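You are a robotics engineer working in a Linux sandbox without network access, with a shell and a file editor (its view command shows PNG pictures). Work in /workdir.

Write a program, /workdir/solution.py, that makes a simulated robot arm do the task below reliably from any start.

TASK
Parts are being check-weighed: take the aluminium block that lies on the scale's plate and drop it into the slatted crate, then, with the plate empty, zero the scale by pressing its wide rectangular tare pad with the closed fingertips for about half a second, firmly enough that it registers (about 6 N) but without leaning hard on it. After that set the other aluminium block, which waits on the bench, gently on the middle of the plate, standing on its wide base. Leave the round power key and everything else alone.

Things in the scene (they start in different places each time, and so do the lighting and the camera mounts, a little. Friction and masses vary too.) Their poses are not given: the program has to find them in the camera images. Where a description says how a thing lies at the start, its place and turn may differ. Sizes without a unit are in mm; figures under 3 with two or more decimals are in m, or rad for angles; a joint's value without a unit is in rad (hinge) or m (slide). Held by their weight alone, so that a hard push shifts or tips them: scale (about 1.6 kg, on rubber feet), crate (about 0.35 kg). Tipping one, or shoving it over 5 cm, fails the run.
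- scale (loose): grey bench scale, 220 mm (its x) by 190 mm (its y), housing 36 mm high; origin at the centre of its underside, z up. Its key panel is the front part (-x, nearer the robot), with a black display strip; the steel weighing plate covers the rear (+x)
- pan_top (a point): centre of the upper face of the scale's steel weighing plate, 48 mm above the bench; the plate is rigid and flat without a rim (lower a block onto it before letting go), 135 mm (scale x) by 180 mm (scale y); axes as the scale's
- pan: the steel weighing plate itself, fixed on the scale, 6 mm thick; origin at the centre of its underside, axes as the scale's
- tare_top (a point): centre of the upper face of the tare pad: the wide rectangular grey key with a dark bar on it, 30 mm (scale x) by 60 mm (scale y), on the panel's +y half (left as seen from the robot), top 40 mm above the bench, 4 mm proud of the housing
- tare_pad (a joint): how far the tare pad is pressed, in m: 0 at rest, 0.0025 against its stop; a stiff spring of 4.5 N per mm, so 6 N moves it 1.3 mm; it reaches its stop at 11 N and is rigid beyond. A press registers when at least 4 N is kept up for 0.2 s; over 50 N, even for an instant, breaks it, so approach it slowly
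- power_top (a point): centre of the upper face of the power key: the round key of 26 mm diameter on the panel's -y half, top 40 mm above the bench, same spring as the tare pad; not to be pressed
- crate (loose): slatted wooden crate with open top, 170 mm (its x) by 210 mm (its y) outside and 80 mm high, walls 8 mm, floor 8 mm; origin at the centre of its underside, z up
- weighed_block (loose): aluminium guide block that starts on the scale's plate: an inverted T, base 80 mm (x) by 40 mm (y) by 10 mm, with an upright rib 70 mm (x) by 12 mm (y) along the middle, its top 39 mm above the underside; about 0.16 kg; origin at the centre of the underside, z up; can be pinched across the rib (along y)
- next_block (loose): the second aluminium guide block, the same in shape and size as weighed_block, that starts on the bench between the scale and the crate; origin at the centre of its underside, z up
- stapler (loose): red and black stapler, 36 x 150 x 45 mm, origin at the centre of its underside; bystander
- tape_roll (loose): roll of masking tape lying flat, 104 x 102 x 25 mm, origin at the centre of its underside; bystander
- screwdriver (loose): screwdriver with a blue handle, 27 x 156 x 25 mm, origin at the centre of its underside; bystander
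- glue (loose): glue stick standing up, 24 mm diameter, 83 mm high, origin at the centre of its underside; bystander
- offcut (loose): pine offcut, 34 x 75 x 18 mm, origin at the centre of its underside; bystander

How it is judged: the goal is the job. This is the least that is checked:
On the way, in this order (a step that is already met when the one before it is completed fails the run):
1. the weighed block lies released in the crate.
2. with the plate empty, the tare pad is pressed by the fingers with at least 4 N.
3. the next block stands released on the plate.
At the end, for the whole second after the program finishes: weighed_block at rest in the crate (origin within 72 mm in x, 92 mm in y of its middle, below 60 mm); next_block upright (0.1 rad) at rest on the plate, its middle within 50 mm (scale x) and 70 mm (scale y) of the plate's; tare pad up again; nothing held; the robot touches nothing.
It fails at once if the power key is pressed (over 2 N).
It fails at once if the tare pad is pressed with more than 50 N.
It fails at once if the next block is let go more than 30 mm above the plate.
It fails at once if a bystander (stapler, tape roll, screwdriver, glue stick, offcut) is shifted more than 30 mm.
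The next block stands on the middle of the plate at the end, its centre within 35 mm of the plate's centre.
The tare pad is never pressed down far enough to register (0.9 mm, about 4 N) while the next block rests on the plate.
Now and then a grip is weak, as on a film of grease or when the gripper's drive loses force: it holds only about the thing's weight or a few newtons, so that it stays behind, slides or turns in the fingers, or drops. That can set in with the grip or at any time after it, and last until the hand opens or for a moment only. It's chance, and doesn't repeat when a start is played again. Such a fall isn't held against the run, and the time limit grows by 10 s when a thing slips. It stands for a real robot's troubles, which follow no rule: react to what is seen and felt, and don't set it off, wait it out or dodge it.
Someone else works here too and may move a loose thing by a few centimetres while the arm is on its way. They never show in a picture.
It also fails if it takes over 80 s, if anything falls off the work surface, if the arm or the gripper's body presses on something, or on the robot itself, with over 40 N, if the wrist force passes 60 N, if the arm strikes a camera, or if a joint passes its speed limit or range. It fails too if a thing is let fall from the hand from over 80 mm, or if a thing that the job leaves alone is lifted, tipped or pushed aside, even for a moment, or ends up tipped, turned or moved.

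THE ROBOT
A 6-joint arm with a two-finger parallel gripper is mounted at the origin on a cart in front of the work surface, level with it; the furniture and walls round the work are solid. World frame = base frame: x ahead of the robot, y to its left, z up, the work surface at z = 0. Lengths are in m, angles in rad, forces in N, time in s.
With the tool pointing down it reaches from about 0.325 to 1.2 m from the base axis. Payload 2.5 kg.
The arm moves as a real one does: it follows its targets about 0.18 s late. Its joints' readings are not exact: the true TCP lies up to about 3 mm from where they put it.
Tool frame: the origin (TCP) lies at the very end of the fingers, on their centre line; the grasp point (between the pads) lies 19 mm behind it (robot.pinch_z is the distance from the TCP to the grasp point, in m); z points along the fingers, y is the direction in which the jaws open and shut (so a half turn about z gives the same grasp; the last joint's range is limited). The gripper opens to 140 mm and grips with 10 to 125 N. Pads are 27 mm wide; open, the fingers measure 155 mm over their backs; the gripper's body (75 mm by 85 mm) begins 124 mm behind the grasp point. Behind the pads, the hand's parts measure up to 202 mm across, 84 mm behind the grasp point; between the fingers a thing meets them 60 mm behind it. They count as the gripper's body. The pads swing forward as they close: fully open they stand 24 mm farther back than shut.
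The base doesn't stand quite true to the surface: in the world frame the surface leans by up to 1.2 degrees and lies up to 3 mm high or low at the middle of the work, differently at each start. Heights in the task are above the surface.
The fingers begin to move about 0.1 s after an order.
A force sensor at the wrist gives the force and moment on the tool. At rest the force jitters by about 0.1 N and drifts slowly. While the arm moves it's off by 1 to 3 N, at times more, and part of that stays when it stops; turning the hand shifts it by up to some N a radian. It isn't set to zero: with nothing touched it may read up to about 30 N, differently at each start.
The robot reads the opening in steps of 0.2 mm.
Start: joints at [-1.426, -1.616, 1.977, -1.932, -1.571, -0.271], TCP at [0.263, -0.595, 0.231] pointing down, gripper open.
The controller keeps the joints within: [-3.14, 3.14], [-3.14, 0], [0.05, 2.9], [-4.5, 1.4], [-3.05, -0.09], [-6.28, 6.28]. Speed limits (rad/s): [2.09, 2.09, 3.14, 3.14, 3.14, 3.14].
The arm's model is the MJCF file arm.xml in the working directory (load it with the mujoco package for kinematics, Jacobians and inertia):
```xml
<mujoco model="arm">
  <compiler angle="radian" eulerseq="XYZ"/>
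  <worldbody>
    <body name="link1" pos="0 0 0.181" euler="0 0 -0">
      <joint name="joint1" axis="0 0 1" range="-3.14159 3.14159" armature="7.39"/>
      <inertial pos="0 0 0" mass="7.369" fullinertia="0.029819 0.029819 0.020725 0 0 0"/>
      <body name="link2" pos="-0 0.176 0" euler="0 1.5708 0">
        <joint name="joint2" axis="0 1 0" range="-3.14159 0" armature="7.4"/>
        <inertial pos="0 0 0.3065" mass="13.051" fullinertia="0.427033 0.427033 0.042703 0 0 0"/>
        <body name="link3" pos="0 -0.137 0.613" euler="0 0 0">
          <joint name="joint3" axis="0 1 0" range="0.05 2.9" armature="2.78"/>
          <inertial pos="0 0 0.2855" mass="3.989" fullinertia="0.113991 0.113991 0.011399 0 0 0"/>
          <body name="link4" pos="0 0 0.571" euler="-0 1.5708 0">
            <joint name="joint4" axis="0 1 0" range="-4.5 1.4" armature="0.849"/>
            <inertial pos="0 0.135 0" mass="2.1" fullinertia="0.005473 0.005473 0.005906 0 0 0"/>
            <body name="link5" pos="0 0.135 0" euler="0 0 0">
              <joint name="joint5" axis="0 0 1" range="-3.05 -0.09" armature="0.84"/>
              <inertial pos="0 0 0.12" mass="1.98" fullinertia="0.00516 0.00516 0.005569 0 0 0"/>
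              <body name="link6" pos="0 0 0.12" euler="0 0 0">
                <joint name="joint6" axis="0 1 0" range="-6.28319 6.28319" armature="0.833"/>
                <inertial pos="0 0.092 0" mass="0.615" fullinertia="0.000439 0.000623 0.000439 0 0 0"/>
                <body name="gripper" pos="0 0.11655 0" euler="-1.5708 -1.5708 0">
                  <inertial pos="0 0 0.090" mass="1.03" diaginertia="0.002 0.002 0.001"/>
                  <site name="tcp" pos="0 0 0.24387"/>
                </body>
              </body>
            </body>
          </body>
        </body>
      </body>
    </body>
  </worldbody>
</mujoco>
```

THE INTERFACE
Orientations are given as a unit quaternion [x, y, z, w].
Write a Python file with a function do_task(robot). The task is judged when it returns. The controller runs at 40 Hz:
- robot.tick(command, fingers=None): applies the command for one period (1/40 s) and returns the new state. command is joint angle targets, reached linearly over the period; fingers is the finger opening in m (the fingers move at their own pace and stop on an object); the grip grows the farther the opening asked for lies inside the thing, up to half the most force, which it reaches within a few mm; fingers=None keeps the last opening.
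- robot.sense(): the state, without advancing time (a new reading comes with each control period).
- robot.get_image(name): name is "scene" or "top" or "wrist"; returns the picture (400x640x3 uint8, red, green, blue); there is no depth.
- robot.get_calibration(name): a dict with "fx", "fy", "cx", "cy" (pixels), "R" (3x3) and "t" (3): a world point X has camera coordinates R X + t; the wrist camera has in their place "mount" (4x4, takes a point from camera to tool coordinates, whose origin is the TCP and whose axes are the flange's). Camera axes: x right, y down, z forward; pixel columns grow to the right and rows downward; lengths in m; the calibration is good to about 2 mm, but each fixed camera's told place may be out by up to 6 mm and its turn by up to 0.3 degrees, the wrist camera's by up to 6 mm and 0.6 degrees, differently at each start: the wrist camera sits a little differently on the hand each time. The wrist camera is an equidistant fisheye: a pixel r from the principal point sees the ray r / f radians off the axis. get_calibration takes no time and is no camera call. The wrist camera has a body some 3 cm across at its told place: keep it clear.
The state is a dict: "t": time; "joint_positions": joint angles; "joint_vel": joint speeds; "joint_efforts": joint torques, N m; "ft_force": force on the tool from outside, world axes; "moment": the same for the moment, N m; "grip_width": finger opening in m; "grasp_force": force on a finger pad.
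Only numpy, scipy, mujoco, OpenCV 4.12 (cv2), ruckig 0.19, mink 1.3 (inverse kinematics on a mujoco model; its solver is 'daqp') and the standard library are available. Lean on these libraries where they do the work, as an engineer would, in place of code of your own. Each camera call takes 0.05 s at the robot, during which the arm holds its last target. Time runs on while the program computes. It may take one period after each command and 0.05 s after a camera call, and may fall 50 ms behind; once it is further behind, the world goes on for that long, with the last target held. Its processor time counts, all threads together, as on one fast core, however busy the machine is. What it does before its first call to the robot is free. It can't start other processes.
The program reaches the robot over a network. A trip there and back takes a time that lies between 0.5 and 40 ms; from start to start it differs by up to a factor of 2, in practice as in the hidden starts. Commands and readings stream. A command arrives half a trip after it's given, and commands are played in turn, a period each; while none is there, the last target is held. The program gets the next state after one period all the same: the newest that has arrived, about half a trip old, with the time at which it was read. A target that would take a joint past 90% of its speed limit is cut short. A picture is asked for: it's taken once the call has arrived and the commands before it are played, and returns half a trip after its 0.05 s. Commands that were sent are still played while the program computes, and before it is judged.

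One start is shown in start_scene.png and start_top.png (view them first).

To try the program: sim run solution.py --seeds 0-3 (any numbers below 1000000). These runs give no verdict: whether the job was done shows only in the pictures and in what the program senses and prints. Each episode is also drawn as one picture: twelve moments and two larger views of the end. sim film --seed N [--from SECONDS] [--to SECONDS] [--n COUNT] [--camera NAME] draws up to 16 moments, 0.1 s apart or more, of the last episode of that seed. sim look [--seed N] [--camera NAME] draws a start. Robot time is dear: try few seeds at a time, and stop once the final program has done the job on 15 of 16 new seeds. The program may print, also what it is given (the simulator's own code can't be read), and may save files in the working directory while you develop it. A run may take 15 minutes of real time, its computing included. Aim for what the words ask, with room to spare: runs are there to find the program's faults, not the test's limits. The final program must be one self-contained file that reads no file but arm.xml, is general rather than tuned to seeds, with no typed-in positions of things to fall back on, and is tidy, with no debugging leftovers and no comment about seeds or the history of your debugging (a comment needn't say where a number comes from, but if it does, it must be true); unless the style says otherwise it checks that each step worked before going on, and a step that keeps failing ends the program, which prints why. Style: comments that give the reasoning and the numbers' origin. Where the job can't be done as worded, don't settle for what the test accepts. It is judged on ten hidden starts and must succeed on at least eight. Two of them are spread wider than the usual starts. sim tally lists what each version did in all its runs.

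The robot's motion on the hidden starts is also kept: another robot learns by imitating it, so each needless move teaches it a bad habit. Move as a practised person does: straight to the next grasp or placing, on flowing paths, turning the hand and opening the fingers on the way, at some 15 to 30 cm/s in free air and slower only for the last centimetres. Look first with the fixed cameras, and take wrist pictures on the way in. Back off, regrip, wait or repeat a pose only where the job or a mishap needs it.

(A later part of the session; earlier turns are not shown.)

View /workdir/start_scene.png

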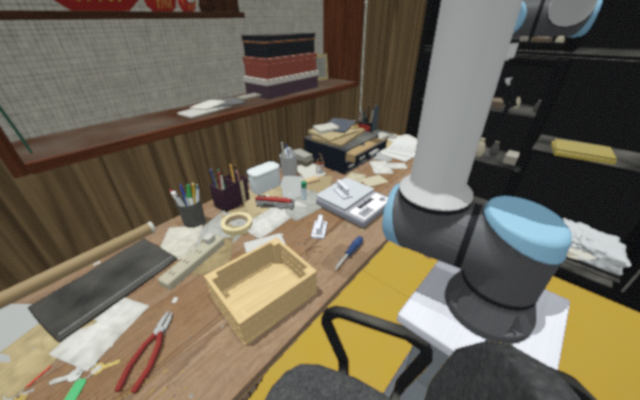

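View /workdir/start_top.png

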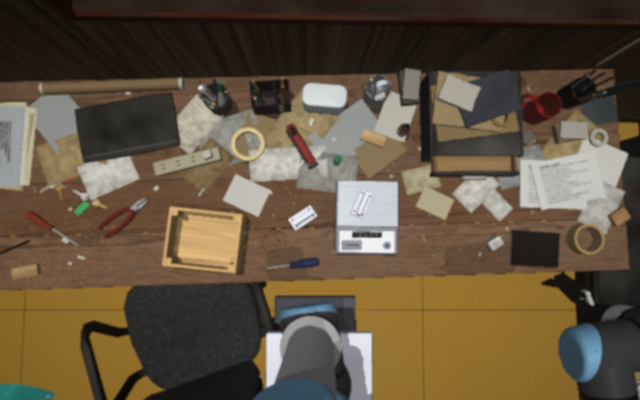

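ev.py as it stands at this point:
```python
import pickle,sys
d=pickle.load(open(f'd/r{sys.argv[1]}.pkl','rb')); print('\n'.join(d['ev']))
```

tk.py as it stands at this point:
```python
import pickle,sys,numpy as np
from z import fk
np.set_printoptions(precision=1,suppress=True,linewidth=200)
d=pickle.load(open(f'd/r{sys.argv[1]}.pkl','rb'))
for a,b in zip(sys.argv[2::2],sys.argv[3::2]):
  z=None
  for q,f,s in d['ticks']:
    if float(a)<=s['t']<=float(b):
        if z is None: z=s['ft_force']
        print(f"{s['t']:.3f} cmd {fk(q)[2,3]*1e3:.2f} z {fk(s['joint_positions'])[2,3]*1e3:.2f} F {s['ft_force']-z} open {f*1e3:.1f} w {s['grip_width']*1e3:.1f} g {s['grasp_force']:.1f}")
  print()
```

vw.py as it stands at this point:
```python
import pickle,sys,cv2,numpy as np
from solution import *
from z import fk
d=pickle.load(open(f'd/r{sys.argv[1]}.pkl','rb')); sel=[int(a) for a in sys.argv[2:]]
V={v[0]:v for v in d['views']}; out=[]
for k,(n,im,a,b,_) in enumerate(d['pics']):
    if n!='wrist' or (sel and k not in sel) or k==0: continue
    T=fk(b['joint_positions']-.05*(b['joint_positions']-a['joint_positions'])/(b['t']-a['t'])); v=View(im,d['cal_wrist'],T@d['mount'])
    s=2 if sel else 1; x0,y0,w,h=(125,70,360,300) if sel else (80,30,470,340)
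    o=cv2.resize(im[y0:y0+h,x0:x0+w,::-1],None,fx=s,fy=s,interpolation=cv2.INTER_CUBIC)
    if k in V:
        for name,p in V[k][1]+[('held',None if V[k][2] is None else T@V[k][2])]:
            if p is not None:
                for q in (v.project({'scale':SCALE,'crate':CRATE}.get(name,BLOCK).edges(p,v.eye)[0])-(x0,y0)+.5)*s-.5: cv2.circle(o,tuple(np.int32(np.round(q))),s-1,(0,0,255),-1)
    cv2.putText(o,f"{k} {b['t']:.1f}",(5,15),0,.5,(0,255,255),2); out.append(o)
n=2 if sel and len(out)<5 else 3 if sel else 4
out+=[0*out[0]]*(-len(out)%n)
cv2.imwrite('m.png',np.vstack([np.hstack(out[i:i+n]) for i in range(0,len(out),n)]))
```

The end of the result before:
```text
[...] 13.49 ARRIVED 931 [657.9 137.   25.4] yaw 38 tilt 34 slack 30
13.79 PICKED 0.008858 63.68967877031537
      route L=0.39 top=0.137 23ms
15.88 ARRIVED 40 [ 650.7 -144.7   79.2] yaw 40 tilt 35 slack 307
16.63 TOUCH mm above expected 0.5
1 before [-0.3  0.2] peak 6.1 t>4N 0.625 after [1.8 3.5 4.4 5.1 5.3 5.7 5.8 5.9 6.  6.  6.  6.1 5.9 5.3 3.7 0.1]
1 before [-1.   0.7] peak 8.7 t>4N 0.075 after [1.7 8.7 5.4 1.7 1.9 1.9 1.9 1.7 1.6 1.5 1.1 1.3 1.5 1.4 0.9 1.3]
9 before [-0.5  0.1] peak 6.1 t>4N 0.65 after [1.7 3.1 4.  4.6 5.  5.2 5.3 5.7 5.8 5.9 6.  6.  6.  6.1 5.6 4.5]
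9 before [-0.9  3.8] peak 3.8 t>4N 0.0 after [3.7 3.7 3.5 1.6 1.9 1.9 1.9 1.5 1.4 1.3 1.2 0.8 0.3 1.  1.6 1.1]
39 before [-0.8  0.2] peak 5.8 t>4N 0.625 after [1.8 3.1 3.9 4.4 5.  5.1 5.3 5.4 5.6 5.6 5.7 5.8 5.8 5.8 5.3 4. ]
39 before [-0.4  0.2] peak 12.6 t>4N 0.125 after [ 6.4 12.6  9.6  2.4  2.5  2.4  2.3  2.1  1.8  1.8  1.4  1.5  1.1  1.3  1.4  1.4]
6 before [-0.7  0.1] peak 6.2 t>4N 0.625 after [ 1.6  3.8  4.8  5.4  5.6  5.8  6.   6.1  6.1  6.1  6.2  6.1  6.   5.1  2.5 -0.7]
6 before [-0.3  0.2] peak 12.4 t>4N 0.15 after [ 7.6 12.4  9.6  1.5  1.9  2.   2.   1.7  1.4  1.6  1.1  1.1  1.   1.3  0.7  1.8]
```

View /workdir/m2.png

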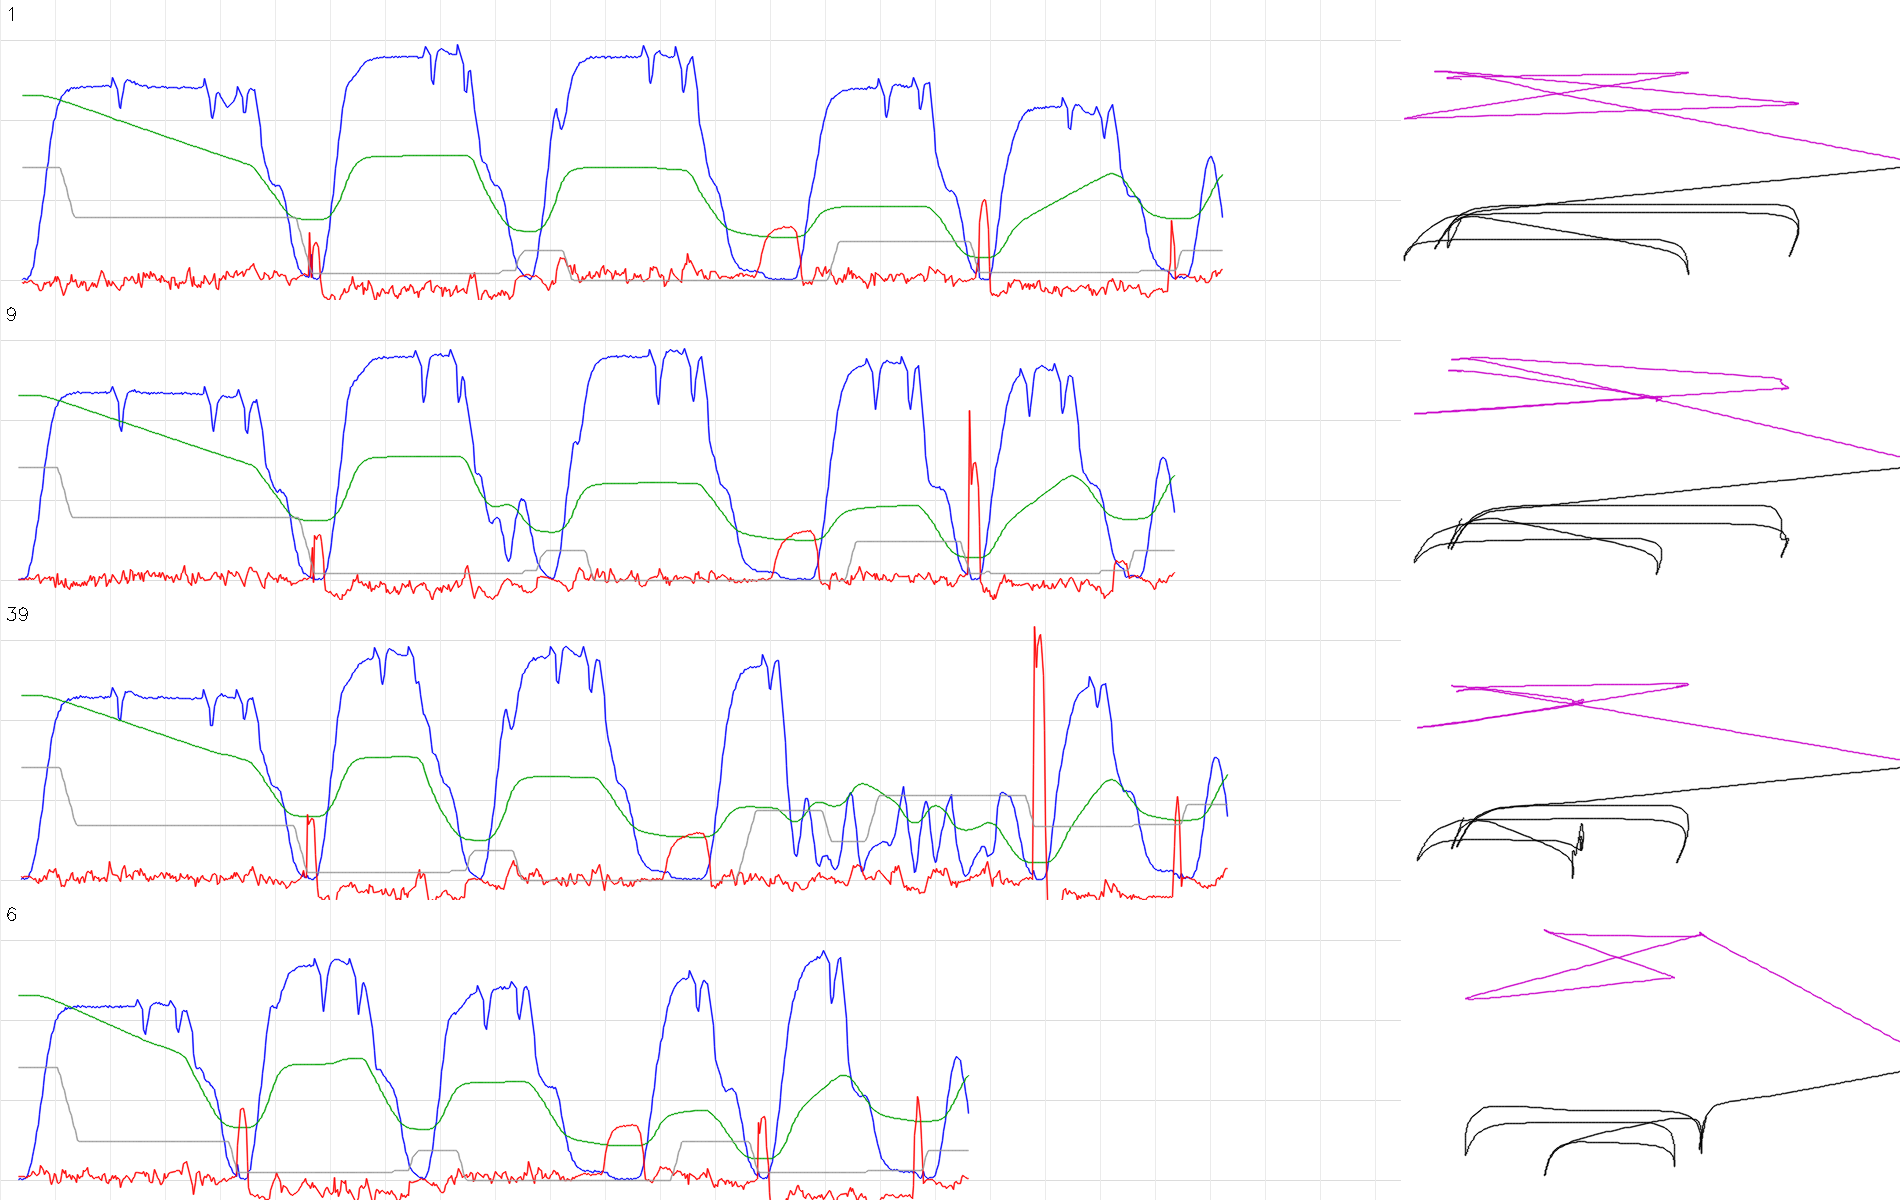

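```bash
cd /workdir; python3 ev.py 39 | awk '$1>12.2 && $1<19 || /route/' | tail -42 | cut -c1-130; python3 tk.py 39 18.7 19.05;python3 tk.py 9 17.5 17.8; python3 tk.py 9 19.9 20.6; python3 - <<'E'
import pickle
for s in (9,39): print([(k,round(p[3]['t'],1)) for k,p in enumerate(pickle.load(open(f'd/r{s}.pkl','rb'))['pics'])])
E
python3 vw.py 39 14 15 17 19 20 21; cp m.png m2.png; python3 vw.py 9 8 16 17 19
```

View /workdir/m2.png

View /workdir/m.png

```text
      route L=1.17 top=0.231 36ms
      route L=0.58 top=0.154 40ms
      route L=0.62 top=0.129 36ms
      route L=0.40 top=0.093 8ms
13.93    track scale [0.79] 0.79 [458.9 307.3   3.5] yaw -6 tilt 1 12ms
13.93  watch next block 26ms tcp [422.1 167.9  90.5] yaw 76 tilt 44
14.22    track scale [0.78] 0.78 [458.4 307.9   2.5] yaw -6 tilt 1 7ms
14.22    track next block [0.75] 0.75 [453.6  78.8  -0.4] yaw 26 tilt 1 8ms
14.22  watch next block 21ms tcp [440.   94.6  84.2] yaw 70 tilt 42
      route L=0.26 top=0.104 8ms
15.02    track scale [0.79] 0.79 [458.1 308.2   3.6] yaw -6 tilt 1 8ms
15.02    track next block [0.72] 0.72 [453.2  78.9   0.7] yaw 26 tilt 1 8ms
15.02  watch next block 22ms tcp [448.3  72.9  94.5] yaw 50 tilt 26
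      route L=0.35 top=0.125 4ms
16.11    track scale [0.79] 0.79 [459.  307.7   3.2] yaw -6 tilt 1 12ms
16.11    track next block [0.71] 0.71 [454.1  78.6   0.2] yaw 26 tilt 1 12ms
16.11  watch next block 50ms tcp [454.5  67.  104.8] yaw 85 tilt 30
16.40    track scale [0.78] 0.78 [459.9 307.9   2.6] yaw -6 tilt 1 8ms
16.40    track next block [0.64] 0.64 [454.5  78.9  -0.3] yaw 26 tilt 1 16ms
16.40  watch next block 30ms tcp [457.8  66.8  86.4] yaw 107 tilt 37
      route L=0.20 top=0.099 8ms
17.27    track scale [0.78] 0.78 [459.9 308.6   3.7] yaw -6 tilt 1 12ms
17.27    track next block [0.73] 0.73 [454.8  79.3   0.6] yaw 26 tilt 1 12ms
17.27  watch next block 30ms tcp [453.4  78.1  75.6] yaw 116 tilt 14
      route L=0.17 top=0.079 8ms
18.02    track scale [0.79] 0.79 [460.1 308.5   3. ] yaw -6 tilt 1 5ms
18.02    track next block [0.7] 0.7 [455.1  78.9   0.2] yaw 26 tilt 1 8ms
18.02  watch next block 24ms tcp [450.2  85.4  71.6] yaw 117 tilt 29
18.52 ARRIVED 2790 [450.9  86.7  20.4] yaw 117 tilt 40 slack 174
18.82 PICKED 0.06695 60.23155110888183
      route L=0.34 top=0.133 4ms
18.717 cmd 21.05 z 22.19 F [0. 0. 0.] open 60.0 w 87.8 g 0.0
18.742 cmd 21.05 z 21.95 F [-0.  -0.1 -0. ] open 60.0 w 81.6 g 0.0
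18.767 cmd 21.05 z 21.76 F [-0.1 -0.1 -0.3] open 60.0 w 75.4 g 0.0
18.792 cmd 21.05 z 21.61 F [ 3.8 -5.2 14.2] open 60.0 w 69.2 g 11.1
18.817 cmd 21.05 z 21.87 F [-1.8 -2.6 31.4] open 60.0 w 66.9 g 60.2
18.842 cmd 21.06 z 21.95 F [-5.  -2.5 26.3] open 60.0 w 66.9 g 60.7
18.867 cmd 21.16 z 21.93 F [-5.1 -3.  28.8] open 60.0 w 66.9 g 60.8
18.892 cmd 21.43 z 21.92 F [-5.4 -3.2 30.1] open 60.0 w 66.9 g 60.9
18.917 cmd 21.94 z 21.91 F [-5.6 -3.  30.4] open 60.0 w 66.9 g 60.9
18.942 cmd 22.80 z 21.93 F [-5.4 -2.5 29. ] open 60.0 w 66.9 g 60.9
18.967 cmd 24.06 z 21.97 F [-4.8 -1.8 25.2] open 60.0 w 66.9 g 60.7
18.992 cmd 25.74 z 22.05 F [-3.7 -0.3 18.4] open 60.0 w 66.9 g 61.5
19.017 cmd 27.84 z 22.18 F [-0.9  1.3  6.4] open 60.0 w 66.7 g 62.8
19.042 cmd 30.36 z 22.38 F [-0.  -0.4 -2.8] open 60.0 w 66.7 g 63.6

17.508 cmd 27.64 z 28.84 F [0. 0. 0.] open 2.0 w 38.1 g 0.0
17.533 cmd 27.64 z 28.59 F [ 0.1 -0.1 -0. ] open 2.0 w 31.9 g 0.0
17.558 cmd 27.64 z 28.38 F [ 0.1 -0.1  0.2] open 2.0 w 25.8 g 0.0
17.583 cmd 27.64 z 28.23 F [ 0.  -0.1  0.3] open 2.0 w 19.4 g 0.0
17.608 cmd 27.64 z 28.11 F [6.  6.2 3.4] open 2.0 w 13.2 g 0.9
17.633 cmd 27.64 z 28.13 F [-0.3 -1.7 20.7] open 2.0 w 8.7 g 63.4
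17.658 cmd 27.65 z 28.22 F [-0.4 -0.8 11.4] open 2.0 w 8.7 g 62.8
17.683 cmd 27.75 z 28.20 F [-0.4 -1.2 13.1] open 2.0 w 8.7 g 62.9
17.708 cmd 28.00 z 28.19 F [-0.4 -1.5 14. ] open 2.0 w 8.7 g 62.9
17.733 cmd 28.50 z 28.19 F [-0.5 -1.5 14.3] open 2.0 w 8.7 g 63.0
17.758 cmd 29.33 z 28.20 F [-0.5 -1.4 13.5] open 2.0 w 8.7 g 62.9
17.783 cmd 30.54 z 28.22 F [-0.6 -0.8 11.1] open 2.0 w 8.7 g 62.8

19.908 cmd 83.57 z 103.66 F [0. 0. 0.] open 11.3 w 8.4 g 66.2
19.933 cmd 81.54 z 101.16 F [ 0.3 -0.3 -0.5] open 11.3 w 8.4 g 66.2
19.958 cmd 79.89 z 98.64 F [-0.6  0.2  0.1] open 11.3 w 8.4 g 66.2
19.983 cmd 78.62 z 96.16 F [0.1 0.5 0.1] open 11.3 w 8.4 g 66.2
20.008 cmd 77.72 z 93.77 F [ 0.6 -0.  -0.2] open 11.3 w 10.9 g 23.1
20.033 cmd 77.11 z 91.41 F [ 0.5  0.3 -0.8] open 11.3 w 11.3 g 13.0
20.058 cmd 76.70 z 89.19 F [ 0.8  0.4 -0.8] open 11.3 w 11.3 g 11.4
20.083 cmd 76.42 z 87.16 F [ 0.3  0.1 -1.4] open 11.3 w 11.3 g 11.2
20.108 cmd 76.28 z 85.34 F [ 0.6  0.3 -1.2] open 11.3 w 11.3 g 11.2
20.133 cmd 76.03 z 83.74 F [ 0.4  0.5 -1. ] open 11.3 w 11.3 g 11.2
20.158 cmd 75.78 z 82.35 F [ 0.8  0.3 -0.9] open 11.3 w 11.3 g 11.1
20.183 cmd 75.53 z 81.17 F [ 0.8  0.5 -0.6] open 11.3 w 11.3 g 11.2
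20.208 cmd 75.28 z 80.16 F [ 0.4  0.2 -0.5] open 11.3 w 11.3 g 11.2
20.233 cmd 75.03 z 79.34 F [ 0.5  0.1 -0.5] open 11.3 w 11.3 g 11.2
20.258 cmd 74.78 z 78.63 F [-0.1 -0.5  2.7] open 11.3 w 11.3 g 11.4
20.283 cmd 74.53 z 78.07 F [ 0.5 -0.4  3. ] open 11.3 w 11.3 g 11.4
20.308 cmd 74.28 z 77.57 F [ 0.2 -0.7  3.2] open 11.3 w 11.3 g 11.4
20.333 cmd 74.03 z 77.11 F [ 0.3 -0.5  3. ] open 11.3 w 11.3 g 11.4
20.358 cmd 73.78 z 76.68 F [ 0.1 -0.5  3. ] open 11.3 w 11.3 g 11.4
20.383 cmd 73.53 z 76.28 F [ 0.1 -0.5  3.2] open 11.3 w 11.3 g 11.4
20.408 cmd 76.58 z 75.91 F [ 0.3 -0.3  3.3] open 37.0 w 11.3 g 11.4
20.433 cmd 76.58 z 75.57 F [ 0.1 -0.5  3.1] open 37.0 w 11.3 g 11.4
20.458 cmd 76.58 z 75.36 F [ 0.2 -0.9  2.8] open 37.0 w 11.3 g 11.4
20.483 cmd 76.58 z 75.32 F [ 0.1 -0.9  3. ] open 37.0 w 11.3 g 11.4
20.508 cmd 76.58 z 75.41 F [ 0.5 -0.4  2.2] open 37.0 w 11.3 g 11.3
20.533 cmd 76.58 z 75.52 F [ 0.1 -0.4  1. ] open 37.0 w 15.5 g 0.0
20.558 cmd 76.58 z 75.63 F [ 0.  -0.3  1.2] open 37.0 w 21.4 g 0.0
20.583 cmd 76.58 z 75.77 F [ 0.1 -0.1  1.3] open 37.0 w 27.6 g 0.0

[(0, 0.1), (1, 0.1), (2, 2.1), (3, 3.8), (4, 4.4), (5, 4.8), (6, 7.6), (7, 8.3), (8, 8.6), (9, 9.9), (10, 11.9), (11, 12.5), (12, 12.8), (13, 15.8), (14, 16.5), (15, 16.8), (16, 18.6), (17, 19.2), (18, 19.6), (19, 21.4)]
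[(0, 0.1), (1, 0.1), (2, 2.1), (3, 3.8), (4, 4.4), (5, 4.7), (6, 6.9), (7, 7.5), (8, 7.8), (9, 8.6), (10, 10.1), (11, 10.7), (12, 11.0), (13, 13.9), (14, 14.2), (15, 15.0), (16, 16.1), (17, 16.4), (18, 17.3), (19, 18.0), (20, 19.9), (21, 20.2), (22, 22.4)]
```

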